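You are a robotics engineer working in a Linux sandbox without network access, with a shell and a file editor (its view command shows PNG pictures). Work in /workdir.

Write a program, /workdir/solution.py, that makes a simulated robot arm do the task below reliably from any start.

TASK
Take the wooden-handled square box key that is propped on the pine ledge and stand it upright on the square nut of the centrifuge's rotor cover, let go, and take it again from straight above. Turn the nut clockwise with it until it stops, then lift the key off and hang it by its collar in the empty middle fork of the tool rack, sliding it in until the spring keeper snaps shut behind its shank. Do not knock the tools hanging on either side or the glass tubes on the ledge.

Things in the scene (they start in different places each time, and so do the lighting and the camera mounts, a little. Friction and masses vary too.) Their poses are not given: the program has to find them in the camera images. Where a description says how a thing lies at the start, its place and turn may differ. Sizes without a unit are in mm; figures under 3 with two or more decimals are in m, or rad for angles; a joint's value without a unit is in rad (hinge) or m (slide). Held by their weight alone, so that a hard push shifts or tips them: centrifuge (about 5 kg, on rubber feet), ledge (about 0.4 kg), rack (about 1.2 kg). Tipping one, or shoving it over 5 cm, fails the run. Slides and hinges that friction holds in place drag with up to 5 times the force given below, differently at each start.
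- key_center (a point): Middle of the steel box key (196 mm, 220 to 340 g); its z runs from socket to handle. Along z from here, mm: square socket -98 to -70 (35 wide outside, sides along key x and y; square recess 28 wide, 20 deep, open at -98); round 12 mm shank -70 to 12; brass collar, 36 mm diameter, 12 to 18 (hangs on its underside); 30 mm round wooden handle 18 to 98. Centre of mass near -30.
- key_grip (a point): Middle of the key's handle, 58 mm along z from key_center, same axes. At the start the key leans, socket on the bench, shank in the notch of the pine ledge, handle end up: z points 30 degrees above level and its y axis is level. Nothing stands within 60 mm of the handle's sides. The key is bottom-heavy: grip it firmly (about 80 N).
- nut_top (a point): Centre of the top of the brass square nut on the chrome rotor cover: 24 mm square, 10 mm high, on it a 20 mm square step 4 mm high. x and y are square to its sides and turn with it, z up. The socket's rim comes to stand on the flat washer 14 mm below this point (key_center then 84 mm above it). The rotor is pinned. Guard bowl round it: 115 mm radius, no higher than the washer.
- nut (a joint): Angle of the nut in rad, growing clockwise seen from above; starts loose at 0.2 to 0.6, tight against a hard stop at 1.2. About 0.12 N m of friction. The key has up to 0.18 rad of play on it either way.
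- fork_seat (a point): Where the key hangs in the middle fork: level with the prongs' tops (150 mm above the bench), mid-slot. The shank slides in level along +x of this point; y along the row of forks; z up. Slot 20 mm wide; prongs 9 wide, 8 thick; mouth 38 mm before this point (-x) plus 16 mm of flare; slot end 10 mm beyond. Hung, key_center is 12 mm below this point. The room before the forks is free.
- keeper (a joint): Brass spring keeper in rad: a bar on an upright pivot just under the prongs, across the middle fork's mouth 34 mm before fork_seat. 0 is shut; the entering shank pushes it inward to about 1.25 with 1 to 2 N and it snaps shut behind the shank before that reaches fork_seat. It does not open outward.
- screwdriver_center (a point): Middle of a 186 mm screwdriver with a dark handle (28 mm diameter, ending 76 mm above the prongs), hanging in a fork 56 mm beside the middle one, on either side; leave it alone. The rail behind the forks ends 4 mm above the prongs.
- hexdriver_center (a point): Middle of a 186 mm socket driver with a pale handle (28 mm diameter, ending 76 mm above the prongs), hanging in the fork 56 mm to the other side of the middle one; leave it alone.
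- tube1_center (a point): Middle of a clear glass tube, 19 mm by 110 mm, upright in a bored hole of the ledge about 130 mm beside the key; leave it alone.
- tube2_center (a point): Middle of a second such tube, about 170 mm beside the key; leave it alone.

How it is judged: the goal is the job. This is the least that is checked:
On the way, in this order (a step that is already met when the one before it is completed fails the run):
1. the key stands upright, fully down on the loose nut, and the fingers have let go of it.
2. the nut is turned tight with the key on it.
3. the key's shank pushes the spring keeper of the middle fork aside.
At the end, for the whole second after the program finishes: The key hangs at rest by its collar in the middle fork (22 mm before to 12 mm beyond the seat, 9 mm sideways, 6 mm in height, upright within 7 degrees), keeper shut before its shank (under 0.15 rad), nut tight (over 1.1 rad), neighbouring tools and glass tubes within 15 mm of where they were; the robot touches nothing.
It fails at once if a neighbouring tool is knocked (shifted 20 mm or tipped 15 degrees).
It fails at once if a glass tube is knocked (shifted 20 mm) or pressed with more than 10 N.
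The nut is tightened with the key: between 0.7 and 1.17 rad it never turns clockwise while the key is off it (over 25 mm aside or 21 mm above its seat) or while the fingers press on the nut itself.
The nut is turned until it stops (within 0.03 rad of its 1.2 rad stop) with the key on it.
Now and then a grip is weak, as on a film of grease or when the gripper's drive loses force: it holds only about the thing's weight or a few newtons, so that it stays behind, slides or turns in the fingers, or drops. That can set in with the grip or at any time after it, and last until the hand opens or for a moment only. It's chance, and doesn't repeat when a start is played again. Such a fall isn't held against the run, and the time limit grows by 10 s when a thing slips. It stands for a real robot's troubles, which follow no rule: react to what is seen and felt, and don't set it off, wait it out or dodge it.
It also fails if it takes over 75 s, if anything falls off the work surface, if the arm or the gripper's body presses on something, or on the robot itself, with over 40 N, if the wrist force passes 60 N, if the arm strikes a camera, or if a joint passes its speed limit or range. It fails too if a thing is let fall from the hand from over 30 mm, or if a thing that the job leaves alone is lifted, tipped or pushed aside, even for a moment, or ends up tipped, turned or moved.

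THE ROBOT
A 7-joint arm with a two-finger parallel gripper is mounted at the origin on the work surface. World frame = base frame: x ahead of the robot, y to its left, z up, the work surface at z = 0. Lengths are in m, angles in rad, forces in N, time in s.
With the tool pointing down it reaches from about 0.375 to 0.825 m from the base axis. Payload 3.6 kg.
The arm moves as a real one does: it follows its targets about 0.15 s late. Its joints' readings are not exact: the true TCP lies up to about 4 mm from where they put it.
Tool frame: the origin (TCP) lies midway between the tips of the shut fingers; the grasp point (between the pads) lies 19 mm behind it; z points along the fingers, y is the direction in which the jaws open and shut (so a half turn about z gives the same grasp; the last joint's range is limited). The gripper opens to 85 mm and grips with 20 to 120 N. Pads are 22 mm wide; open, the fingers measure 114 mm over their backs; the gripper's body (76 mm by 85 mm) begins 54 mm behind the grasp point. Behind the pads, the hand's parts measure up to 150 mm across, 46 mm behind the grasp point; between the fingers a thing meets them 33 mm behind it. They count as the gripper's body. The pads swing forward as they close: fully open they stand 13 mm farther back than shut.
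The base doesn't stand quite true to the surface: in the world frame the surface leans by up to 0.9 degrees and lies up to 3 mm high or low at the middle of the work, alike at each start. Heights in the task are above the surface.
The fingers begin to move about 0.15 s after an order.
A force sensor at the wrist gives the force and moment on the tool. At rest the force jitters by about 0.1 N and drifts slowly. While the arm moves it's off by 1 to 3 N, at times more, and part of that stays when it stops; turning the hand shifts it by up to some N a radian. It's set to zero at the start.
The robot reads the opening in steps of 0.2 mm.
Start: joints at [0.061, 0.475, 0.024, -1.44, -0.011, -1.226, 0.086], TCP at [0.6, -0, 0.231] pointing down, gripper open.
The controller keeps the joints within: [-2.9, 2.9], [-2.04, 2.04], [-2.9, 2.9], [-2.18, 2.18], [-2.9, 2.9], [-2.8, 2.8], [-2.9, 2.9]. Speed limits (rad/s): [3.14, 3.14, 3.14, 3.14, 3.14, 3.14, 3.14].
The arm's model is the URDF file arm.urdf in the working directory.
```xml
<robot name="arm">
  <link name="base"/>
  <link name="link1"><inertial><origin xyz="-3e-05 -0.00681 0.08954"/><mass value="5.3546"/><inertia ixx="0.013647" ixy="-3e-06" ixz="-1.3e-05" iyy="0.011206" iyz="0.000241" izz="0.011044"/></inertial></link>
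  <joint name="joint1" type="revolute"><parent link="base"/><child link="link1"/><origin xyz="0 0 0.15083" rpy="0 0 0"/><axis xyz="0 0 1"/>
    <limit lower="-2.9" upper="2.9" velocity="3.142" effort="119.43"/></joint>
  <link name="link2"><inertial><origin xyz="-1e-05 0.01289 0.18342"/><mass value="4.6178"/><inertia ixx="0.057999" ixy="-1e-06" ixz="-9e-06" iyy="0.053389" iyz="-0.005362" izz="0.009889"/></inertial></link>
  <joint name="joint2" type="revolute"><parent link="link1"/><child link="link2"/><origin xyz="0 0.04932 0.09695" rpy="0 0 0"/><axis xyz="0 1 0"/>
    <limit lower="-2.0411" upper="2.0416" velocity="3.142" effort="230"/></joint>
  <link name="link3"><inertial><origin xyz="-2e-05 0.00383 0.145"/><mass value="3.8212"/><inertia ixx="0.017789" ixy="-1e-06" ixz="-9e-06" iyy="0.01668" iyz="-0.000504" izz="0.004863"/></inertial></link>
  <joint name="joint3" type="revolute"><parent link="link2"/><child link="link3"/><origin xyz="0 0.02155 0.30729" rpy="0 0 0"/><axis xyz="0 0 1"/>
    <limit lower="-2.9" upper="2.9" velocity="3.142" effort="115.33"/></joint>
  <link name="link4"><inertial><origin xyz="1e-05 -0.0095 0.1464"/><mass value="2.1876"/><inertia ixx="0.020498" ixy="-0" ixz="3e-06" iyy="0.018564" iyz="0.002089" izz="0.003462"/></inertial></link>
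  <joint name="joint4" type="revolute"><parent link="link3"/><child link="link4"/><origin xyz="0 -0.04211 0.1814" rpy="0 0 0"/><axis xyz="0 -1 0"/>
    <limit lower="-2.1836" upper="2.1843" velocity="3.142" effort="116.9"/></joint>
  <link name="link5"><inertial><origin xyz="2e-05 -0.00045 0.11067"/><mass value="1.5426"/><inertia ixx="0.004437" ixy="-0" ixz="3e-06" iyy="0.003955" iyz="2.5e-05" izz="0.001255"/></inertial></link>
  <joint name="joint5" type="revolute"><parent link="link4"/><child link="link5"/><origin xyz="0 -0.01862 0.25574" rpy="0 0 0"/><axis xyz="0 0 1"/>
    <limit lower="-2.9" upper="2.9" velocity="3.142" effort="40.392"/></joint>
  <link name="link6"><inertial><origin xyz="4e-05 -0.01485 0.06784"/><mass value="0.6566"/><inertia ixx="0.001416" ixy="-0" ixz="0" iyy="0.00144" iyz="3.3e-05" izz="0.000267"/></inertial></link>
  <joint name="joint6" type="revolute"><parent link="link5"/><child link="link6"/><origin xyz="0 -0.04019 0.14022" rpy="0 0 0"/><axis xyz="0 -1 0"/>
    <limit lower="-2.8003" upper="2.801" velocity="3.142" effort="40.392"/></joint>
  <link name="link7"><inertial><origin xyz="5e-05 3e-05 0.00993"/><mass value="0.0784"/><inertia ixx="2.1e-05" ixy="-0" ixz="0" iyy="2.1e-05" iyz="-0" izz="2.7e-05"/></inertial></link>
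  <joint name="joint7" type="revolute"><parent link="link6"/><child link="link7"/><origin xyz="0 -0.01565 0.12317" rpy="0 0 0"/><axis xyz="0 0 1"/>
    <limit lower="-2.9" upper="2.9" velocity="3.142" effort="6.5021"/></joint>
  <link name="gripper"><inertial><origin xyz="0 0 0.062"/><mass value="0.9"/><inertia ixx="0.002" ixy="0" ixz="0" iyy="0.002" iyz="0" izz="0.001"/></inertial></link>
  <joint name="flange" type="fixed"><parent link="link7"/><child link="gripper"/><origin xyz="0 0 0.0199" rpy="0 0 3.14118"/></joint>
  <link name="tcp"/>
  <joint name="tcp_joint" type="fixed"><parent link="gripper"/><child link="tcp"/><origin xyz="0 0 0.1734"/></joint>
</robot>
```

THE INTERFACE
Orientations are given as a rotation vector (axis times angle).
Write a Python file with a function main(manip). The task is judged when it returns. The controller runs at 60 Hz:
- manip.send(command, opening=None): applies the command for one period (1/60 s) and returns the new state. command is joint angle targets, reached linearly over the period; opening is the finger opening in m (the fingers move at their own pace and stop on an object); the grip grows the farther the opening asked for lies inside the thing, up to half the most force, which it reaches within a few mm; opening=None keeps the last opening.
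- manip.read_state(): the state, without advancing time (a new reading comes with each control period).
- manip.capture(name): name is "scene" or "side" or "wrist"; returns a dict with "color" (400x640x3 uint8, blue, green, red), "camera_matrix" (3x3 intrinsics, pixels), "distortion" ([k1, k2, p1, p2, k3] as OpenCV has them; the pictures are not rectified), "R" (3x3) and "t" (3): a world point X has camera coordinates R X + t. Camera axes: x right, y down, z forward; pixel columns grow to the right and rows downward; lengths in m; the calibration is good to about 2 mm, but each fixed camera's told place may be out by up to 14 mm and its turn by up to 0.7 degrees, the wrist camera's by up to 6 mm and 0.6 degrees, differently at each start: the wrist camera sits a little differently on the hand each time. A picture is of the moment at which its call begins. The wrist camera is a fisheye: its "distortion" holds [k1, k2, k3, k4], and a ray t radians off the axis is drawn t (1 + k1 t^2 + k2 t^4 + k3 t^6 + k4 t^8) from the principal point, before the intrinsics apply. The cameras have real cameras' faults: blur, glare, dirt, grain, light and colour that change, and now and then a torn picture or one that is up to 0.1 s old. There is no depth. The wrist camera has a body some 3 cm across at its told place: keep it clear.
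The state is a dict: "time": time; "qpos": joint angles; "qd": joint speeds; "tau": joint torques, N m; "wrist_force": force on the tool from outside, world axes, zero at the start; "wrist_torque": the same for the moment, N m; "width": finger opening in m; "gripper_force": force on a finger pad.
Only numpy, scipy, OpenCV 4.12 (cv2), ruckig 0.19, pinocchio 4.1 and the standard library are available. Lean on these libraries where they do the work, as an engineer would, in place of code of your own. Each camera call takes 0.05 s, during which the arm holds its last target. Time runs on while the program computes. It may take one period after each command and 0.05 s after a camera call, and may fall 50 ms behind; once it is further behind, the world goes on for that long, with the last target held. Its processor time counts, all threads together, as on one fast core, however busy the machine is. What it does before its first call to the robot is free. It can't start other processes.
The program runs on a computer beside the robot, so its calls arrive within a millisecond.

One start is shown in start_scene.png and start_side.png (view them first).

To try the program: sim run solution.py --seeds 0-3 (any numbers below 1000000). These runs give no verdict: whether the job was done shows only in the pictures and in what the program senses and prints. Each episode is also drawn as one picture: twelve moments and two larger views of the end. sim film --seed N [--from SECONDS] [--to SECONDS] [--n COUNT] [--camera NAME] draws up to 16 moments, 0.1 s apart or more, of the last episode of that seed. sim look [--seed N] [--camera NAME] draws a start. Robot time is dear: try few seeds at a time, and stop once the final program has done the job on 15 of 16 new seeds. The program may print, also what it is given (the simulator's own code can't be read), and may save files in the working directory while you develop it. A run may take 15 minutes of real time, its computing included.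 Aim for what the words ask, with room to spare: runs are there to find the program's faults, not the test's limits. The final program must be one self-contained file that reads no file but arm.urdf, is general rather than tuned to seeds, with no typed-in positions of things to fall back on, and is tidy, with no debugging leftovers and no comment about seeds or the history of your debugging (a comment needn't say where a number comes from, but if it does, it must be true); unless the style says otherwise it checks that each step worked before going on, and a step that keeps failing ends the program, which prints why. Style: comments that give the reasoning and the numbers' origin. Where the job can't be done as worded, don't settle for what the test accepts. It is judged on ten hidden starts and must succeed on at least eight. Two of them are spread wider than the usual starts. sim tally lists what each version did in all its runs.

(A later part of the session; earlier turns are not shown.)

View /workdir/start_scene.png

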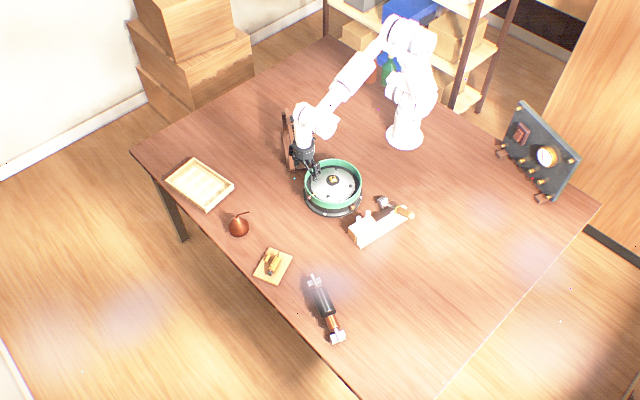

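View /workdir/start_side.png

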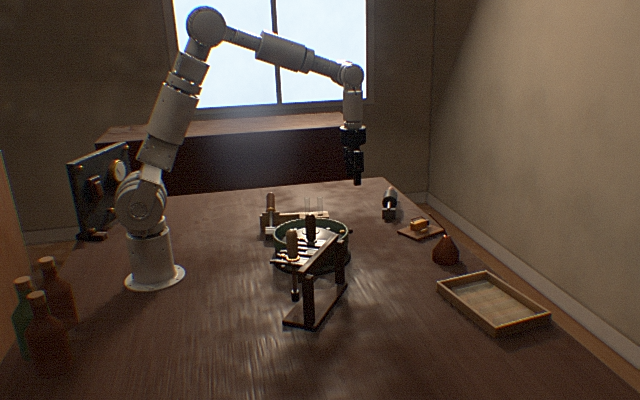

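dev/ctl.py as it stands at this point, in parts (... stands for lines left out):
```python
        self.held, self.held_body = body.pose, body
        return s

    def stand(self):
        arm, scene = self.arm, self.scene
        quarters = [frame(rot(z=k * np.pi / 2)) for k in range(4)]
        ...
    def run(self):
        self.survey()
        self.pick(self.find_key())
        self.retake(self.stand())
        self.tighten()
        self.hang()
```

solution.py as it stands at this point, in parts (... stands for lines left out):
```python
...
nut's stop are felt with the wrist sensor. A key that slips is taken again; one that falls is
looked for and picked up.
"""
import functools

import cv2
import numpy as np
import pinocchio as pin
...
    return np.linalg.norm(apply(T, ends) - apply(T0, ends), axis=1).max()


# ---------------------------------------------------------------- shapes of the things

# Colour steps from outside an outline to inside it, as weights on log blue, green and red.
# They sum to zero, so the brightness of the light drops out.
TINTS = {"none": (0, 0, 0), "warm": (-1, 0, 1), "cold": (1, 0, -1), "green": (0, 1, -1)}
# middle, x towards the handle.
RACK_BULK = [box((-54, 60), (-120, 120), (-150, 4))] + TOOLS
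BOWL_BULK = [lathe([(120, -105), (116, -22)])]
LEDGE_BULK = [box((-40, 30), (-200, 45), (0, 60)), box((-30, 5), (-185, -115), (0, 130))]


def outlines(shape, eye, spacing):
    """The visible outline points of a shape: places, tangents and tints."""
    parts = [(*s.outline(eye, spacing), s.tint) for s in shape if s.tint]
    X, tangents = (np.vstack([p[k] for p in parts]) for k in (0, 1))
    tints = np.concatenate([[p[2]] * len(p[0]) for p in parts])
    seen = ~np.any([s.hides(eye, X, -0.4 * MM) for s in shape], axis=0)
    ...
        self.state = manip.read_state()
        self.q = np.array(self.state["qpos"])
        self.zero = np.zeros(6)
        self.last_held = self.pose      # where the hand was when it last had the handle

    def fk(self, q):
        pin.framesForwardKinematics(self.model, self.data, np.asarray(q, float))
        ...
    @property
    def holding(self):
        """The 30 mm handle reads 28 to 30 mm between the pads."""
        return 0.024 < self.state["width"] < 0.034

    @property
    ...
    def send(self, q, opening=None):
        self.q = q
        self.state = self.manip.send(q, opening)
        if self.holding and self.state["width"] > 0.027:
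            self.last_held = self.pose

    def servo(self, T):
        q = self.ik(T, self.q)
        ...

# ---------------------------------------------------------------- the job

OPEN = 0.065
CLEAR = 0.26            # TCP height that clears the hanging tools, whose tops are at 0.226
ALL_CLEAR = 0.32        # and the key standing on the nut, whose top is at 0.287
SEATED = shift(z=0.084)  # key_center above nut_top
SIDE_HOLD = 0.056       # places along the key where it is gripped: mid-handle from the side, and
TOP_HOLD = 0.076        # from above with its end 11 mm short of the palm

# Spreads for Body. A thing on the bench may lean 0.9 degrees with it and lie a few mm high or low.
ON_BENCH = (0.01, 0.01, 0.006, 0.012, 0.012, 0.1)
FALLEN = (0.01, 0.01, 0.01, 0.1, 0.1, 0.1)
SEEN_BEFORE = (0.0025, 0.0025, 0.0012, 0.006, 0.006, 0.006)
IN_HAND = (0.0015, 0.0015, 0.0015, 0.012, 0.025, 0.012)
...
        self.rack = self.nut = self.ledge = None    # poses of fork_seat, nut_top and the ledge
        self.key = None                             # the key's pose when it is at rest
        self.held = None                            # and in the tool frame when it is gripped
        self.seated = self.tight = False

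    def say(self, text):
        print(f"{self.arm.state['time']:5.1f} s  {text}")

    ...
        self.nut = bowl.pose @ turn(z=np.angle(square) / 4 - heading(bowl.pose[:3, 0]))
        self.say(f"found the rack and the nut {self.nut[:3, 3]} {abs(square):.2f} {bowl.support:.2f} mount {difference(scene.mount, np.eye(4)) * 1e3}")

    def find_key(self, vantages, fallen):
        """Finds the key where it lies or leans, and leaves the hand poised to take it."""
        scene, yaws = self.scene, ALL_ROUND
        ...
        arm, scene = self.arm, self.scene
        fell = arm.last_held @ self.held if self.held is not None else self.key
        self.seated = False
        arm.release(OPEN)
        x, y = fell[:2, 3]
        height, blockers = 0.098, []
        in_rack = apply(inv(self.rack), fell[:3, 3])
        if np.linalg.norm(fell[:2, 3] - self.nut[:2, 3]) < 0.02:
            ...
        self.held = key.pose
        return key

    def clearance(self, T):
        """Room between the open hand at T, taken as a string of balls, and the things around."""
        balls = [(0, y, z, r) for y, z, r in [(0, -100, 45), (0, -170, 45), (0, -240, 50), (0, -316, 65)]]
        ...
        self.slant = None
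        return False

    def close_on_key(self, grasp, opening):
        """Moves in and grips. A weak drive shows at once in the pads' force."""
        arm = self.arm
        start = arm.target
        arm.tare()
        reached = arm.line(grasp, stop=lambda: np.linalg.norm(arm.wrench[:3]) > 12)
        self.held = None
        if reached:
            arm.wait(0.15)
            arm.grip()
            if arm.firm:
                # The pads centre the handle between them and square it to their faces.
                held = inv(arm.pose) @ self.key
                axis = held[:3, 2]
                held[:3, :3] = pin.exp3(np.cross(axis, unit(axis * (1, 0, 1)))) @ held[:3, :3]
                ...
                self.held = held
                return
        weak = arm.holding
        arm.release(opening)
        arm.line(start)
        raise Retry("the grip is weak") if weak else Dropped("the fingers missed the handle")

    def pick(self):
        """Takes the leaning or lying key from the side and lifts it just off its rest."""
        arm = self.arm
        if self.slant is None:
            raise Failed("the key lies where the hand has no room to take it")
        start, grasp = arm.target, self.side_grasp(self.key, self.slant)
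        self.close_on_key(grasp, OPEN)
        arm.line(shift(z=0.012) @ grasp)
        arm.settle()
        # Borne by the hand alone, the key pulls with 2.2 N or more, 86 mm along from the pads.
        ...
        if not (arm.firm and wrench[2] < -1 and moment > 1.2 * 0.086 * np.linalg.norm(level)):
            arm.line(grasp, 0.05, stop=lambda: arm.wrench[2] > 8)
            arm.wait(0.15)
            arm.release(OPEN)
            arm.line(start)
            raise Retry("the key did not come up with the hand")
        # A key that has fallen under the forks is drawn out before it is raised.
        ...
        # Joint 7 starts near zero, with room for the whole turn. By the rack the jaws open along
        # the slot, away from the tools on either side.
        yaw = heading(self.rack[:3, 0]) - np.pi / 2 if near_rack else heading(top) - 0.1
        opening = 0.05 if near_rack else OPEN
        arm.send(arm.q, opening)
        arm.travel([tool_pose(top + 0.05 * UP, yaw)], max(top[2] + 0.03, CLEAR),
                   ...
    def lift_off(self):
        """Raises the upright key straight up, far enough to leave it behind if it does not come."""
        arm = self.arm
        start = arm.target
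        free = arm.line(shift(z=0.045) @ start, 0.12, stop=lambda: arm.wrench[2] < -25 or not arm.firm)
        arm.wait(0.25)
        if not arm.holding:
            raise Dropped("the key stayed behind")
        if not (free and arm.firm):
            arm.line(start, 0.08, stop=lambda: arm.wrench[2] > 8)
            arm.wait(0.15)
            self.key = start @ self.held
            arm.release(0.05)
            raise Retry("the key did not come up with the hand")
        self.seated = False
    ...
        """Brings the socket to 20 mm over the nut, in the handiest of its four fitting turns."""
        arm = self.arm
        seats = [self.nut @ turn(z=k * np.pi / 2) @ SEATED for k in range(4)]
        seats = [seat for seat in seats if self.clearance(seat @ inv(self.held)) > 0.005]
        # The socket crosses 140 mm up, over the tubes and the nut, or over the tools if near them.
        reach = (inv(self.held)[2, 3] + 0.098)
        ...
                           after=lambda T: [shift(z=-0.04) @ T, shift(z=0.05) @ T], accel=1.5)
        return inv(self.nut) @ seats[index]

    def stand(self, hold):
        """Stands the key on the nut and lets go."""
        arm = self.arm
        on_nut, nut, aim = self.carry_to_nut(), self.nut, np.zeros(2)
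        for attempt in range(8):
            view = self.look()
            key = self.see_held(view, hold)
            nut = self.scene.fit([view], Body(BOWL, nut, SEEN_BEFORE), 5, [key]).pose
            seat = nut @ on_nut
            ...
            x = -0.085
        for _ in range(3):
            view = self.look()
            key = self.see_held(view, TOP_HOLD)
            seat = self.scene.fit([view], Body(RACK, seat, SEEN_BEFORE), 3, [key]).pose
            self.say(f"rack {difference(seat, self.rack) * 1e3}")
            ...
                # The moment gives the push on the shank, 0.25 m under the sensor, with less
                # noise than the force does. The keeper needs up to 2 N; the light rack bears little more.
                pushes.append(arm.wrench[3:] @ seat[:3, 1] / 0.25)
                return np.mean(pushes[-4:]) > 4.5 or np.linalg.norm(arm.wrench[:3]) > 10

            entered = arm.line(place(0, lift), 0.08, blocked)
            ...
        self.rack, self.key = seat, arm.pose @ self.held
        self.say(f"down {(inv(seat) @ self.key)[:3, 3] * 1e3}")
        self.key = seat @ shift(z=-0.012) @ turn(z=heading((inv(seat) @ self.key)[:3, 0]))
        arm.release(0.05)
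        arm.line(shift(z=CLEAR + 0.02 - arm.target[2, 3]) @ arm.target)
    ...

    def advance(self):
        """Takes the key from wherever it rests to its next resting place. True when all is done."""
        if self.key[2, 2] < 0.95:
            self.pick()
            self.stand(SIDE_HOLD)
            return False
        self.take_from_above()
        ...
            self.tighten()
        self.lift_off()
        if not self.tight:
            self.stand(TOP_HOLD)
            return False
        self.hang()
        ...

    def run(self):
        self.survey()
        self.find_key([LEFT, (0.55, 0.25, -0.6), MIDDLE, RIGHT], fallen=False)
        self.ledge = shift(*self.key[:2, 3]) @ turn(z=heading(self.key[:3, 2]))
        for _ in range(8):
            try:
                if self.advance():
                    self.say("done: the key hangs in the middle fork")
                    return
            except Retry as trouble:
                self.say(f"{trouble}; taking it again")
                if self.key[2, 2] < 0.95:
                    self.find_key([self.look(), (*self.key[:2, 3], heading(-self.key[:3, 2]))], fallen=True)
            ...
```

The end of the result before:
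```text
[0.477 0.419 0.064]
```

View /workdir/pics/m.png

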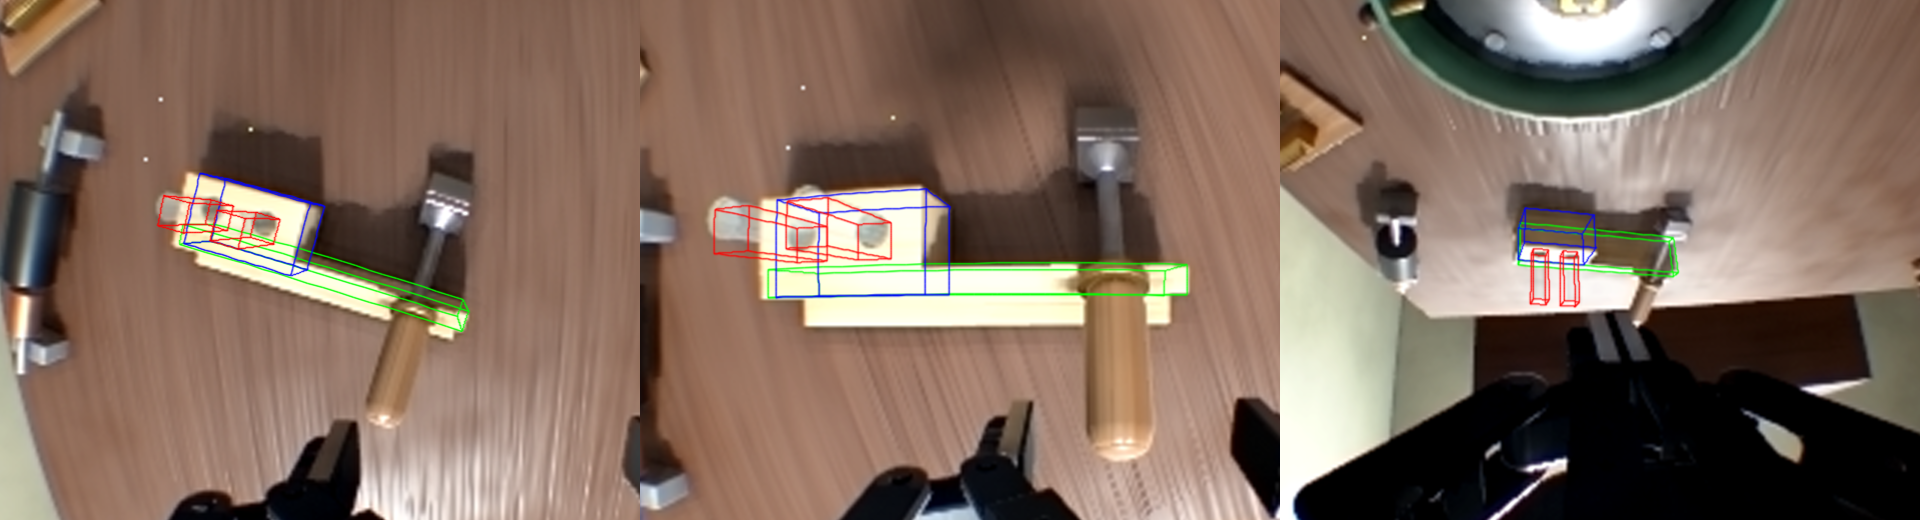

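```bash
cd /workdir; python3 - <<'E'
s=open('solution.py').read()
def rep(a,b,n=1):
    global s
    assert s.count(a)>=1,a
    s=s.replace(a,b)
def between(a,b,new):
    global s
    i=s.index(a); j=s.index(b,i); s=s[:i]+new+s[j:]
rep("import functools\n","import functools\nimport itertools\n")
between("LEDGE_BULK =","\n\n\ndef outlines","""LEDGE_BULK = [box((2, 18), (-200, 40), (0, 58)), box((-40, 18), (-200, -100), (0, 55)),
              box((-29, -1), (-184, -116), (0, 125))]                   # bar, block, tubes""")
rep('''        self.last_held = self.pose      # where the hand was when it last had the handle
''','''        self.last_firm = self.last_held = self.q    # the joints when the grip was last so
''')
rep('''        if self.holding and self.state["width"] > 0.027:
            self.last_held = self.pose
''','''        if self.holding:
            self.last_held = self.state["qpos"]
        if self.firm:
            self.last_firm = self.state["qpos"]
''')
rep("return 0.024 < self.state","return 0.026 < self.state")
between("SIDE_HOLD = 0.056","\n\n# Spreads","TOP_HOLD = 0.076        # gripped here from above, the handle ends 11 mm short of the palm")
rep("OPEN = 0.065\n","OPEN, NARROW = 0.065, 0.05\n")
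rep("arm.release(0.05)","arm.release(NARROW)"); rep("opening = 0.05 if","opening = NARROW if")
rep('''        self.seated = self.tight = False

''','''        self.grasp = None                           # (tool pose, opening) planned for a side grasp
        self.seated = self.tight = self.fallen = False

''')
between("    def find_key(self","    def clearance(self",'''    def sight_key(self, views, centre, half):
        """The likeliest pose of the leaning or lying key near centre, and its merit."""
        find = functools.partial(self.scene.find, views, KEY)
        if not self.fallen:
            return find([leaning(30)], ALL_ROUND, centre, half, ON_BENCH)
        flat, merit = find([leaning(0)], ALL_ROUND, centre, half, LYING)
        # Unless it is flat on the bench, it is up against or on top of the ledge or the centrifuge.
        props = [(apply(self.ledge, (0, -0.06, 0)), 0.13, [leaning(17), leaning(32), leaning(0, 0.072)]),
                 (self.nut[:3, 3], 0.18, [leaning(25), leaning(45)] + [leaning(a, 0.1) for a in (-20, 0, 20, 40)])]
        found = [(flat, merit)]
        for place, size, rests in props:
            if abs(place - np.r_[centre[:2], place[2]]).max() < half + size:
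                key, merit = find(rests, ALL_ROUND, *((centre, half) if half < size else (place, size)), PROPPED)
                if np.linalg.norm((key.pose[:3, 3] - place)[:2]) < size + 0.03:
                    key, merit = self.pin_down(views, key) if len(views) > 1 else (key, merit)
                    found.append((key, merit - 0.1))    # its many more poses make a chance match likelier
        return max(found, key=lambda f: f[1])

    def pin_down(self, views, key):
        """Settles a propped key's height, slope and roll, which the first search only samples."""
        axis, middle = key.pose[:3, 2], key.pose[:3, 3]
        pitch = np.degrees(np.arcsin(axis[2]))
        rests = [leaning(a, z) for a in pitch + np.array([-16, -8, 0, 8, 16])
                 for z in middle[2] + np.arange(-3, 4) * 0.012 if z > leaning(abs(a))[2, 3] - 0.01]
        (pose, score), = self.scene.search(views, KEY, rests or [leaning(0)],
                                           heading(axis) + np.arange(-2, 3) * 0.07, middle, 0.04, 1)
        rolls = [self.scene.fit(views, Body(KEY, pose @ turn(z=a), PROPPED), 3) for a in np.arange(4) * np.pi / 8]
        key = max(rolls, key=lambda body: body.support)
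        return key, key.support + score

    def confirm_key(self, view, key):
        """Looks again from where the key would be grasped, until two looks agree."""
        for _ in range(3):
            before = key.pose
            if self.poise(before):
                views = [view, self.look()]
            else:
                views = [view, self.look_down(*before[:2, 3], heading(before[:2, 3]) - 0.5)]
            view = views[-1]
            key, merit = self.sight_key(views, before[:2, 3], 0.1)
            self.say(f"key {key.pose[:3, 3]} {key.pose[:3, 2]} merit {merit:.2f} support {key.support:.2f} gap {gap(key.pose, before):.3f}")
            if merit < 1.0:
                return False
            if gap(key.pose, before) < 0.02:
                self.key = key.pose
                return True
        return False

    def find_key(self, vantages):
        """Finds the leaning or lying key and leaves the hand poised to take it. Real sightings
        have a merit of 1.2 to 1.8, down to 0.95 in glare; chance ones reach about 1.1. So the
        doubtful ones are followed up last."""
        doubtful = []
        for vantage in vantages:
            view = vantage if isinstance(vantage, View) else self.look_down(*vantage)
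            key, merit = self.sight_key([view], view.told[:2, 3], 0.25)
            self.say(f"key? {key.pose[:3, 3]} {key.pose[:3, 2]} merit {merit:.2f} support {key.support:.2f}")
            if merit < 1.15 and self.fallen:
                doubtful.append((merit, view, key))
            elif self.confirm_key(view, key):
                return
        if not any(self.confirm_key(view, key) for _, view, key in sorted(doubtful, key=lambda d: -d[0])[:2]):
            raise Failed("could not find the key")

    def find_fallen_key(self):
        """Looks round where the key left the hand. If it was upright it may have landed on end."""
        arm, scene = self.arm, self.scene
        weakened = fell = self.key
        if self.held is not None:
            weakened, fell = (arm.fk(q) @ self.held for q in (arm.last_firm, arm.last_held))
        self.seated, self.held = False, None
        arm.release(NARROW)
        arm.send(arm.q, OPEN) if arm.target[2, 3] > CLEAR else None
        place = (weakened + fell)[:2, 3] / 2
        yaw = heading(place)
        if fell[2, 2] > 0.95:
            height = 0.098
            x, y, _ = apply(inv(self.rack), fell[:3, 3])
            if np.linalg.norm((fell - self.nut)[:2, 3]) < 0.02:
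                height = (self.nut @ SEATED)[2, 3]
            elif x > -0.06 and abs(y) < 0.02:
                height, yaw = self.rack[2, 3] - 0.012, heading(self.rack[:3, 0])
            # An upright key shows its whole length only to a camera that is off to one side.
            view = self.look_down(*fell[:2, 3] - 0.1 * turn(z=yaw)[:2, 0], yaw, ALL_CLEAR, ALL_CLEAR)
            key = max((scene.fit([view], Body(KEY, shift(*fell[:2, 3], height) @ turn(z=a), ON_END), 7)
                       for a in np.arange(3) * np.pi / 6), key=lambda body: body.support)
            self.say(f"standing? {key.pose[:3, 3]} {key.support:.2f}")
            if key.support > 0.42:
                self.key = key.pose
                return
            first = view
        else:
            first = (*place, yaw - 0.5)
        self.fallen = True
        others = sorted([RIGHT, MIDDLE, LEFT], key=lambda v: np.linalg.norm(v[:2] - place))
        self.find_key([first, (*weakened[:2, 3], yaw - 1.3, ALL_CLEAR), *others])

    def refind_key(self):
        """A key that was put back lies within a few mm of where it was taken."""
        key = self.scene.fit([self.look()], Body(KEY, self.key, PUT_BACK), 6)
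        self.say(f"refind {key.support:.2f} {gap(key.pose, self.key):.3f}")
        if key.support < 0.4:
            raise Dropped("the key is no longer where it lay")
        self.key = key.pose

    def see_held(self, view, spread=IN_HAND):
        """Updates the key's pose in the hand. A slip lets it slide out along its length and
        swing about the pads; one of those poses is believed only if it fits clearly better."""
        if not self.arm.holding:
            raise Dropped("the key fell from the hand")
        pads, hold = shift(*GRASP_POINT), apply(inv(self.held), GRASP_POINT)[2]
        key = self.scene.fit([view], Body(KEY, self.held, spread, True, hold), 3)
        swings = np.radians([-8, -4, 0, 4, 8] if self.held[2, 2] < -0.98 else np.arange(-60, 11, 5))
        guesses = [Body(KEY, pads @ turn(y=a) @ inv(pads) @ self.held @ shift(z=-slide), SLIPPED, True, hold + slide)
                   for a in swings for slide in np.arange(0, 0.112 - hold, 0.008)]
        other = self.scene.best_fit([view], guesses, 3) if guesses else key
        self.say(f"held {key.support:.2f} {difference(key.pose, self.held) * 1e3} other {other.support:.2f} gap {gap(other.pose, key.pose):.3f}")
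        if other.support > key.support + (0.08 if self.arm.firm else 0) and gap(other.pose, key.pose) > 0.004:
            self.say("the key has moved in the fingers")
            key = other
        self.held = key.pose
        return key

''')
between("    def clearance(self","    def close_on_key",'''    def clearance(self, T, opening, bench=0.0):
        """Room between the hand at T, taken as a cluster of balls, and the things around it."""
        w = opening / MM / 2
        balls = [(0, 0, -100, 45), (0, 0, -170, 45), (0, 0, -240, 50), (0, 0, -316, 65)]
        for side in (-1, 1):
            balls += [(x, side * y, -6, 4) for x in (-7, 7) for y in (19, w + 4)]
            balls += [(0, side * (w + 4), -26, 11), (0, side * (w + 12), -62, 24)]
        balls = np.vstack([np.array(balls) * MM, np.r_[self.told_mount[:3, 3], 0.022]])
        centres = apply(T, balls[:, :3])
        things = [(self.rack, RACK_BULK), (self.nut, BOWL_BULK), (self.ledge, LEDGE_BULK)]
        room = [solid.distance(apply(inv(pose), centres)) for pose, bulk in things if pose is not None
                for solid in bulk]
        return (np.min(room + [centres[:, 2] - bench], axis=0) - balls[:, 3]).min()

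    # ------------------------------------------------------------ taking the key

    def side_grasps(self, key):
        """The (tool pose, opening) pairs that straddle the handle and have room, best first.
        The camera is on the socket's side, from where it sees the whole key. Fingers 50 degrees
        off the key's axis at mid-handle keep its end off the palm and leave the hand high once
        the key is upright; the other choices are for a key that has fallen close to something."""
        axis = key[:3, 2]
        pitch = np.arcsin(axis[2])
        bench = min(key[2, 3] - leaning(abs(np.degrees(pitch)))[2, 3], 0.008)
        for slant, hold, depth, opening in itertools.product((50, 65, 80), (0.056, 0.074), (0.016, 0.011, 0.007),
                                                             (OPEN, NARROW)):
            T = tool_pose(apply(key, (0, 0, hold)), heading(-axis), np.pi / 2 - np.radians(slant) - pitch)
            T = T @ shift(z=depth + GRASP_POINT[2])     # the fingertips reach depth past the axis
            if min(self.clearance(T @ back, opening, bench) for back in (np.eye(4), STAND_OFF)) > 0.002:
                yield T, opening

    def poise(self, key):
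        """Brings the open hand to just before a side grasp; False if there is none."""
        arm = self.arm
        for grasp, opening in itertools.islice(self.side_grasps(key), 0, None, 3):
            near = np.linalg.norm((grasp @ STAND_OFF - arm.target)[:2, 3]) < 0.03
            route = arm.route([grasp @ STAND_OFF], 0 if near else CLEAR,
                              after=lambda T: [T @ inv(STAND_OFF), shift(z=0.15) @ T])
            if route:
                arm.send(arm.q, opening)
                arm.follow(route)
                return True
        return False

''')
rep("        self.grasp = None                           # (tool pose, opening) planned for a side grasp\n","")
rep("SEATED = shift(z=0.084)  # key_center above nut_top","SEATED = shift(z=0.084)  # key_center above nut_top\nSTAND_OFF = shift(z=-0.07)")
rep("FALLEN = (0.01, 0.01, 0.01, 0.1, 0.1, 0.1)","""LYING = (0.01, 0.01, 0.005, 0.025, 0.025, 0.1)
ON_END = (0.01, 0.01, 0.006, 0.02, 0.02, 0.3)
PROPPED = (0.01, 0.01, 0.01, 0.1, 0.1, 0.1)
PUT_BACK = (0.005, 0.005, 0.002, 0.02, 0.02, 0.05)""")
between("        if self.slant is None:","        arm.line(shift(z=0.012) @ grasp)",'''        start = arm.target
        grasps = [g for g in self.side_grasps(self.key) if np.linalg.norm(difference(g[0], start)[3:]) < 0.2]
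        if not grasps and self.poise(self.key):
            return self.pick()
        if not grasps:
            raise Failed("the key lies where the hand has no room to take it")
        grasp, opening = grasps[0]
        arm.send(arm.q, opening)
        self.close_on_key(grasp, opening)
''')
rep('''            arm.release(OPEN)
            arm.line(start)
            raise Retry("the key did not come up''','''            arm.release(opening)
            arm.line(start)
            self.held = None
            raise Retry("the key did not come up''')
rep("self.clearance(seat @ inv(self.held)) > 0.005","self.clearance(seat @ inv(self.held), OPEN) > 0.005")
rep("def stand(self, hold):","def stand(self):"); rep("self.see_held(view, hold)","self.see_held(view, SLIPPED if self.fallen and not attempt else IN_HAND)")
rep("self.see_held(view, TOP_HOLD)","self.see_held(view)"); rep("self.stand(SIDE_HOLD)","self.stand()"); rep("self.stand(TOP_HOLD)","self.stand()")
rep("MIDDLE, RIGHT], fallen=False)","MIDDLE, RIGHT])")
rep('''                return np.mean(pushes[-4:]) > 4.5 or np.linalg.norm(arm.wrench[:3]) > 10''','''                return np.mean(pushes[-4:]) > 4.5 or np.linalg.norm(arm.wrench[:3]) > 10 or not arm.holding''')
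between("        for _ in range(8):\n            try:","\n\ndef main",'''        prepare = None
        for _ in range(8):
            try:
                if prepare:
                    prepare()
                prepare = None
                if self.advance():
                    self.say("done: the key hangs in the middle fork")
                    return
            except Retry as trouble:
                self.say(f"{trouble}; taking it again")
                prepare = None if upright(self.key) else self.refind_key
            except Dropped as trouble:
                self.say(f"{trouble}; looking for it")
                prepare = self.find_fallen_key
        raise Failed("the key keeps slipping")
''')
rep("if self.key[2, 2] < 0.95:","if not upright(self.key):"); rep("if fell[2, 2] > 0.95:","if upright(fell):")
rep("\n\n# ---------------------------------------------------------------- shapes",'''

def upright(T):
    return T[2, 2] > 0.95


# ---------------------------------------------------------------- shapes''')
rep("        arm.send(arm.q, OPEN) if arm.target[2, 3] > CLEAR else None\n","")
rep("self.look_down(*before[:2, 3], heading(before[:2, 3]) - 0.5)]","self.look_down(*before[:2, 3], heading(before[:2, 3]) - 0.5)]")
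open('solution.py','w').write(s)
E
sim run dev/rec.py --seeds 20-31 > out1.txt 2>&1;  grep -vE "rack \[.*merit|centrifuge \[|found the|key\? |took the|stands on|drawn|printed|peaks| rack \[" out1.txt
```

```text
seed 20: ran (36.4 s, 1.28 s of it while the program computed)
     11.4 s  key [0.416 0.259 0.063] [-0.468  0.731  0.497] merit 1.66 support 0.70 gap 0.002
     13.6 s  lifted -2.31 moment 1.99
     15.7 s  held 0.67 [-1.215  0.756 -2.396 -6.649  1.129 -3.786] other 0.66 gap 0.007
     15.7 s  hover [ 0.072  0.265 38.806] nut [ 0.097 -1.68  -1.451 -9.388 -6.933  0.036]
     18.7 s  touch True [1.222 0.117 1.491] contact [-9.245 -7.684] [-0.587 -0.524 10.947  0.988 -0.613  0.021]
     20.5 s  standing 0.58 [ 1.122  2.219 -0.497 -5.211  4.541 19.936]
     24.2 s  torque [  5.04   -0.849 -11.149   0.345  -0.263   1.128]
     24.7 s  the nut is tight (1.2 N m against its stop)
     27.6 s  held 0.67 [-0.357  0.452 -0.689  5.025 -6.567 -9.244] other 0.69 gap 0.002
     30.5 s  entered True peak 1.83 end -0.05
     32.3 s  down [ -0.043  -0.079 -16.389]
     34.7 s  hung 0.66 [ -0.321   0.282 -10.811] rack 0.64
     34.7 s  done: the key hangs in the middle fork
    /workdir/data/r_69491.pkl end 34.7
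seed 21: ran (39.51 s, 1.23 s of it while the program computed)
     10.7 s  key [0.535 0.344 0.064] [0.168 0.849 0.5  ] merit 1.49 support 0.58 gap 0.002
     12.9 s  lifted -2.42 moment 2.36
     15.2 s  held 0.69 [-0.025 -0.011 -0.117 -5.174 -3.085 -0.051] other 0.69 gap 0.001
     15.2 s  hover [ 1.45  -0.105 35.551] nut [ 0.067 -1.45  -0.203 -8.595 -7.045  0.174]
     18.1 s  touch True [ 0.925 -0.069  1.032] contact [19.106 -9.227] [-1.88  -1.081 10.535  0.787 -0.703  0.054]
     20.1 s  standing 0.59 [ 0.762  2.063 -0.487 -6.514  1.533 17.485]
     22.1 s  torque [-0.053 -0.148 -0.091 -0.009  0.005  0.009]
     22.4 s  the handle turned in the fingers; taking it again
     23.3 s  standing 0.60 [ 0.74  -0.113 -0.348 -4.573 -0.58  27.119]
     27.3 s  torque [  4.908  -1.336 -13.063  -0.068  -1.688   1.288]
     27.8 s  the nut is tight (1.4 N m against its stop)
     30.8 s  held 0.64 [  0.39    0.609   0.43   -6.307 -11.686   1.598] other 0.65 gap 0.003
     33.6 s  entered True peak 2.00 end -0.01
     35.4 s  down [  0.457   0.305 -15.33 ]
     37.9 s  hung 0.57 [  2.271   0.447 -13.422] rack 0.59
     37.9 s  done: the key hangs in the middle fork
    /workdir/data/r_69376.pkl end 37.9
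seed 22: ran (38.02 s, 1.53 s of it while the program computed)
     11.4 s  key [0.559 0.313 0.065] [-0.353  0.787  0.506] merit 1.68 support 0.66 gap 0.003
     13.6 s  lifted -3.08 moment 1.95
     15.8 s  held 0.66 [ -3.351  -0.179   2.528  -1.464 -51.579  -2.875] other 0.67 gap 0.002
     15.8 s  hover [ 6.698  0.692 35.32 ] nut [ 1.135  0.014  0.621 -7.512 -5.903  0.594]
     17.5 s  held 0.70 [ 0.059  0.134 -0.214 -1.563 -2.692 -0.413] other 0.69 gap 0.001
     17.5 s  hover [-4.94  -1.361 33.593] nut [  0.777   0.086   0.568 -10.375  -8.145   0.753]
     20.3 s  touch True [ 0.906 -0.028  3.129] contact [ 25.03  -16.959] [-2.143 -2.464 10.604  0.769 -0.108  0.084]
     22.6 s  standing 0.61 [-0.434  2.021  0.073 -4.143 -2.59  19.229]
     26.3 s  torque [-0.803 -0.072  8.2   -0.322  0.454  1.363]
     26.9 s  the nut is tight (1.3 N m against its stop)
     29.8 s  held 0.65 [ -2.528   1.254  -1.342   0.991 -12.589   6.061] other 0.68 gap 0.008
     32.7 s  entered True peak 2.24 end 0.00
     33.9 s  down [ 0.176  0.517 -9.921]
     36.4 s  hung 0.57 [ -1.769   2.154 -13.609] rack 0.62
     36.4 s  done: the key hangs in the middle fork
    /workdir/data/r_69493.pkl end 36.4
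seed 23: ran (36.82 s, 1.28 s of it while the program computed)
     11.4 s  key [0.515 0.412 0.064] [0.062 0.864 0.5  ] merit 1.76 support 0.67 gap 0.001
     13.7 s  lifted -3.61 moment 3.81
     15.9 s  held 0.68 [ 0.148  0.241 -0.167 -3.065 -1.043  4.643] other 0.68 gap 0.001
     15.9 s  hover [ 3.997  1.882 36.338] nut [-1.18  -2.343 -0.673 -9.535 -5.112 -0.089]
     19.1 s  touch True [ 0.908  0.004 -1.198] contact [ 17.755 -10.208] [-1.786 -0.901 10.248  0.715 -0.761  0.047]
     21.2 s  standing 0.64 [ 0.144  0.303 -0.186 -8.333  1.323 -6.437]
     25.0 s  torque [-1.116 -4.835  3.542 -0.214 -0.142  1.279]
     25.6 s  the nut is tight (1.3 N m against its stop)
     28.4 s  held 0.69 [-0.225  0.191  0.324 -1.665  5.182  1.901] other 0.69 gap 0.001
     31.3 s  entered True peak 2.06 end 0.01
     32.8 s  down [  0.235   0.097 -12.696]
     35.2 s  hung 0.52 [  1.116   0.478 -13.571] rack 0.59
     35.2 s  done: the key hangs in the middle fork
    /workdir/data/r_69684.pkl end 35.2
seed 24: ran (35.89 s, 1.21 s of it while the program computed)
     10.6 s  key [0.406 0.273 0.061] [0.444 0.744 0.499] merit 1.41 support 0.59 gap 0.005
     12.8 s  lifted -2.95 moment 3.44
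     15.1 s  held 0.56 [-0.848  0.463 -1.86  -2.867  1.272 -2.071] other 0.56 gap 0.004
     15.1 s  hover [ 0.202  1.053 37.703] nut [ 0.927 -0.355 -0.99  -7.826 -4.901  0.208]
     18.0 s  touch True [ 1.066 -0.03   1.702] contact [10.325 -8.201] [-0.989 -1.379 11.545  1.142 -0.424  0.03 ]
     19.9 s  standing 0.49 [ 1.65   2.732 -0.677 -5.79   1.249  0.794]
     23.8 s  torque [  2.912   3.874 -12.715   0.565  -0.349   1.38 ]
     24.4 s  the nut is tight (1.3 N m against its stop)
     27.2 s  held 0.68 [ -1.431  -0.182  -0.989  12.029 -16.79    1.787] other 0.69 gap 0.002
     30.1 s  entered True peak 1.66 end -0.18
     31.8 s  down [ -0.119   0.05  -15.011]
     34.3 s  hung 0.51 [ -1.128   1.623 -11.14 ] rack 0.62
     34.3 s  done: the key hangs in the middle fork
    /workdir/data/r_69473.pkl end 34.3
seed 25: ran (36.19 s, 1.26 s of it while the program computed)
     10.7 s  key [0.482 0.355 0.063] [0.097 0.859 0.503] merit 1.40 support 0.64 gap 0.003
     12.9 s  lifted -2.44 moment 2.92
     15.1 s  held 0.65 [-1.164  0.862 -1.923 -5.91   3.818  0.958] other 0.64 gap 0.005
     15.1 s  hover [ 0.261  2.077 37.807] nut [  1.045  -1.332  -0.36  -11.878  -1.206  -0.225]
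     18.0 s  touch True [ 0.812 -0.099  2.359] contact [15.605 -4.562] [-1.175 -1.464 10.922  1.07  -0.434  0.04 ]
     19.9 s  standing 0.61 [ 1.173  1.938 -0.587 -3.303  2.149 -0.414]
     24.0 s  torque [  2.354   3.479 -12.877   0.862  -0.875   1.164]
     24.6 s  the nut is tight (1.2 N m against its stop)
     27.3 s  held 0.65 [ -0.734   0.112   0.372  10.944 -18.264  -3.175] other 0.65 gap 0.003
     30.2 s  entered True peak 2.06 end -0.11
     32.1 s  down [  0.004  -0.047 -18.043]
     34.5 s  hung 0.57 [  1.67    0.365 -11.066] rack 0.58
     34.5 s  done: the key hangs in the middle fork
    /workdir/data/r_69353.pkl end 34.5
seed 26: ran (35.82 s, 1.27 s of it while the program computed)
     10.7 s  key [0.394 0.321 0.061] [-0.09   0.866  0.493] merit 1.51 support 0.65 gap 0.003
     12.9 s  lifted -2.69 moment 3.16
     15.2 s  held 0.65 [-1.003  0.542 -1.938 -5.12  -0.073 -1.662] other 0.66 gap 0.006
     15.2 s  hover [-0.29  -0.612 38.088] nut [-0.797 -0.159 -1.074 -7.665  0.209  0.199]
     18.2 s  touch True [ 1.228 -0.145  0.865] contact [-16.23   -1.925] [-0.289 -0.364 10.967  1.152 -0.216  0.022]
     20.2 s  standing 0.66 [-0.739  1.066  0.252 -1.23   0.068 16.784]
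     24.1 s  torque [-0.286 -0.098  1.769 -0.126  0.019  1.413]
     24.6 s  the nut is tight (1.4 N m against its stop)
     27.2 s  held 0.73 [ 0.517 -0.096  0.251  1.748  5.347  3.836] other 0.74 gap 0.001
     30.1 s  entered True peak 1.78 end -0.01
     31.7 s  down [  0.015   0.196 -14.3  ]
     34.2 s  hung 0.71 [  1.366   0.076 -12.49 ] rack 0.61
     34.2 s  done: the key hangs in the middle fork
    /workdir/data/r_69466.pkl end 34.2
seed 27: ran (43.73 s, 1.27 s of it while the program computed)
     11.0 s  key [0.44  0.239 0.061] [0.237 0.836 0.495] merit 1.66 support 0.71 gap 0.004
     13.2 s  lifted -1.09 moment 0.94
     14.5 s  the key did not come up with the hand; taking it again
     14.8 s  refind 0.79 0.004
     16.9 s  lifted -1.03 moment 0.29
     18.3 s  the key did not come up with the hand; taking it again
     18.6 s  refind 0.78 0.002
     20.8 s  lifted -1.95 moment 1.97
     23.0 s  held 0.70 [-0.378  0.132 -1.757 -0.183 -4.152 -4.724] other 0.69 gap 0.007
     23.0 s  hover [-2.178 -0.217 36.209] nut [ 0.932 -0.371  0.231 -9.986 -2.066  0.591]
     26.0 s  touch True [ 1.019  0.033 -0.091] contact [ -8.031 -13.032] [-0.997 -0.224 10.197  0.765 -0.694  0.044]
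     27.9 s  standing 0.62 [ 0.262  1.557 -0.021 -5.93   0.456 11.056]
     31.6 s  torque [-2.29  -0.715  6.701  0.03   0.116  1.428]
     32.1 s  the nut is tight (1.4 N m against its stop)
     35.0 s  held 0.71 [-0.68   0.398 -0.062  6.919  5.486  3.397] other 0.74 gap 0.006
     37.9 s  entered True peak 2.07 end -0.02
     39.5 s  down [ -0.054   0.291 -13.892]
     42.0 s  hung 0.61 [  1.346   0.938 -12.941] rack 0.61
     42.0 s  done: the key hangs in the middle fork
    /workdir/data/r_69376.pkl end 42.0
seed 28: ran (36.28 s, 1.17 s of it while the program computed)
     11.0 s  key [0.436 0.36  0.061] [-0.396  0.772  0.497] merit 1.48 support 0.67 gap 0.002
     13.6 s  lifted -3.33 moment 3.38
     15.8 s  held 0.65 [-1.02   0.207 -1.181 -0.563  1.691 -0.905] other 0.66 gap 0.003
     15.8 s  hover [ 0.56  -2.475 37.058] nut [-1.168  0.912 -0.281  2.141 -3.316 -0.092]
     18.7 s  touch True [ 0.604 -0.151  1.591] contact [-18.758  -0.329] [-0.496 -0.02  10.229  1.042  0.729  0.066]
     20.7 s  standing 0.66 [-1.133  1.497  0.175 -7.988  2.425 15.252]
     24.3 s  torque [-0.854 -0.639  6.557 -0.135  0.051  1.32 ]
     24.9 s  the nut is tight (1.4 N m against its stop)
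     27.7 s  held 0.74 [-0.208  0.119  0.25   4.488  7.558  4.24 ] other 0.74 gap 0.001
     30.6 s  entered True peak 1.96 end -0.02
     32.2 s  down [ -0.127   0.309 -14.638]
     34.7 s  hung 0.65 [  0.172   0.98  -12.372] rack 0.61
     34.7 s  done: the key hangs in the middle fork
    /workdir/data/r_69618.pkl end 34.7
seed 29: ran (37.16 s, 1.23 s of it while the program computed)
     11.4 s  key [0.5   0.171 0.068] [0.163 0.843 0.513] merit 1.42 support 0.58 gap 0.005
     13.6 s  lifted -2.83 moment 2.70
     15.6 s  held 0.66 [-0.716  0.267 -0.336 -0.876  2.899 -5.261] other 0.67 gap 0.000
     15.6 s  hover [ 3.269  0.772 36.73 ] nut [ 0.427 -2.401 -0.964 -8.577 -9.406 -0.594]
     18.5 s  touch True [ 0.782 -0.169  2.266] contact [30.899 -7.264] [-1.493 -1.778 10.488  1.006 -0.514  0.034]
     20.8 s  standing 0.56 [ 0.655  1.787 -0.246 -0.65   2.998 10.656]
     24.9 s  torque [  1.56   -5.669 -14.776   0.188  -0.942   1.098]
     25.5 s  the nut is tight (1.0 N m against its stop)
     28.4 s  held 0.72 [ 0.801  0.645 -0.225  7.547  7.745 -5.539] other 0.73 gap 0.004
     31.2 s  entered True peak 3.35 end 0.25
     33.0 s  down [  0.053   0.215 -16.722]
     35.5 s  hung 0.61 [  1.751   2.685 -11.693] rack 0.62
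     35.5 s  done: the key hangs in the middle fork
    /workdir/data/r_69283.pkl end 35.5
seed 30: ran (36.35 s, 1.27 s of it while the program computed)
     10.8 s  key [0.447 0.311 0.066] [0.342 0.79  0.509] merit 1.60 support 0.68 gap 0.004
     13.0 s  lifted -2.55 moment 2.27
     15.3 s  held 0.64 [ 0.035  0.14   0.948 -5.84  -7.596  0.429] other 0.65 gap 0.002
     15.3 s  hover [ 1.457  0.328 34.272] nut [ 0.571  0.699  0.071 -5.733 -3.252 -0.185]
     18.0 s  touch True [ 0.837 -0.212  2.969] contact [14.169  9.645] [-0.542 -2.116 11.84   1.172 -0.092  0.006]
     19.8 s  standing 0.63 [ 0.239  2.156 -0.198 -4.177  1.415  2.139]
     24.0 s  torque [  4.367   1.868 -12.803   0.472  -0.646   1.135]
     24.5 s  the nut is tight (1.2 N m against its stop)
     27.4 s  held 0.72 [ 2.137  0.791  0.532  3.594 22.491 -4.082] other 0.72 gap 0.001
     30.3 s  entered True peak 2.56 end 0.32
     32.3 s  down [  0.142  -0.472 -18.58 ]
     34.7 s  hung 0.58 [  0.951  -3.214 -11.075] rack 0.60
     34.7 s  done: the key hangs in the middle fork
    /workdir/data/r_69547.pkl end 34.7
seed 31: ran (36.83 s, 1.16 s of it while the program computed)
     11.3 s  key [0.445 0.181 0.062] [0.308 0.815 0.491] merit 1.60 support 0.71 gap 0.005
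     13.6 s  lifted -3.20 moment 3.53
     15.7 s  held 0.62 [-0.932  0.078 -1.728 -4.892  0.838 -0.773] other 0.60 gap 0.004
     15.7 s  hover [ 0.658 -0.056 37.617] nut [-0.12   0.042 -0.657 -6.042 -0.29  -0.055]
     18.6 s  touch True [1.357 0.024 1.411] contact [-10.504 -17.17 ] [-1.053 -0.189 10.829  1.031 -0.515  0.051]
     20.8 s  standing 0.58 [ 0.565  1.882 -0.24  -2.296 -0.074  4.44 ]
     24.6 s  torque [-0.006 -2.32   2.775 -0.133  0.017  1.419]
     25.1 s  the nut is tight (1.4 N m against its stop)
     27.9 s  held 0.67 [ -0.665   0.021  -0.569   5.255 -12.625   3.282] other 0.67 gap 0.004
     30.8 s  entered True peak 1.82 end -0.02
     32.7 s  down [ -0.033  -0.005 -16.668]
     35.2 s  hung 0.59 [  0.262   1.6   -11.898] rack 0.56
     35.2 s  done: the key hangs in the middle fork
    /workdir/data/r_69579.pkl end 35.2
12 run
```

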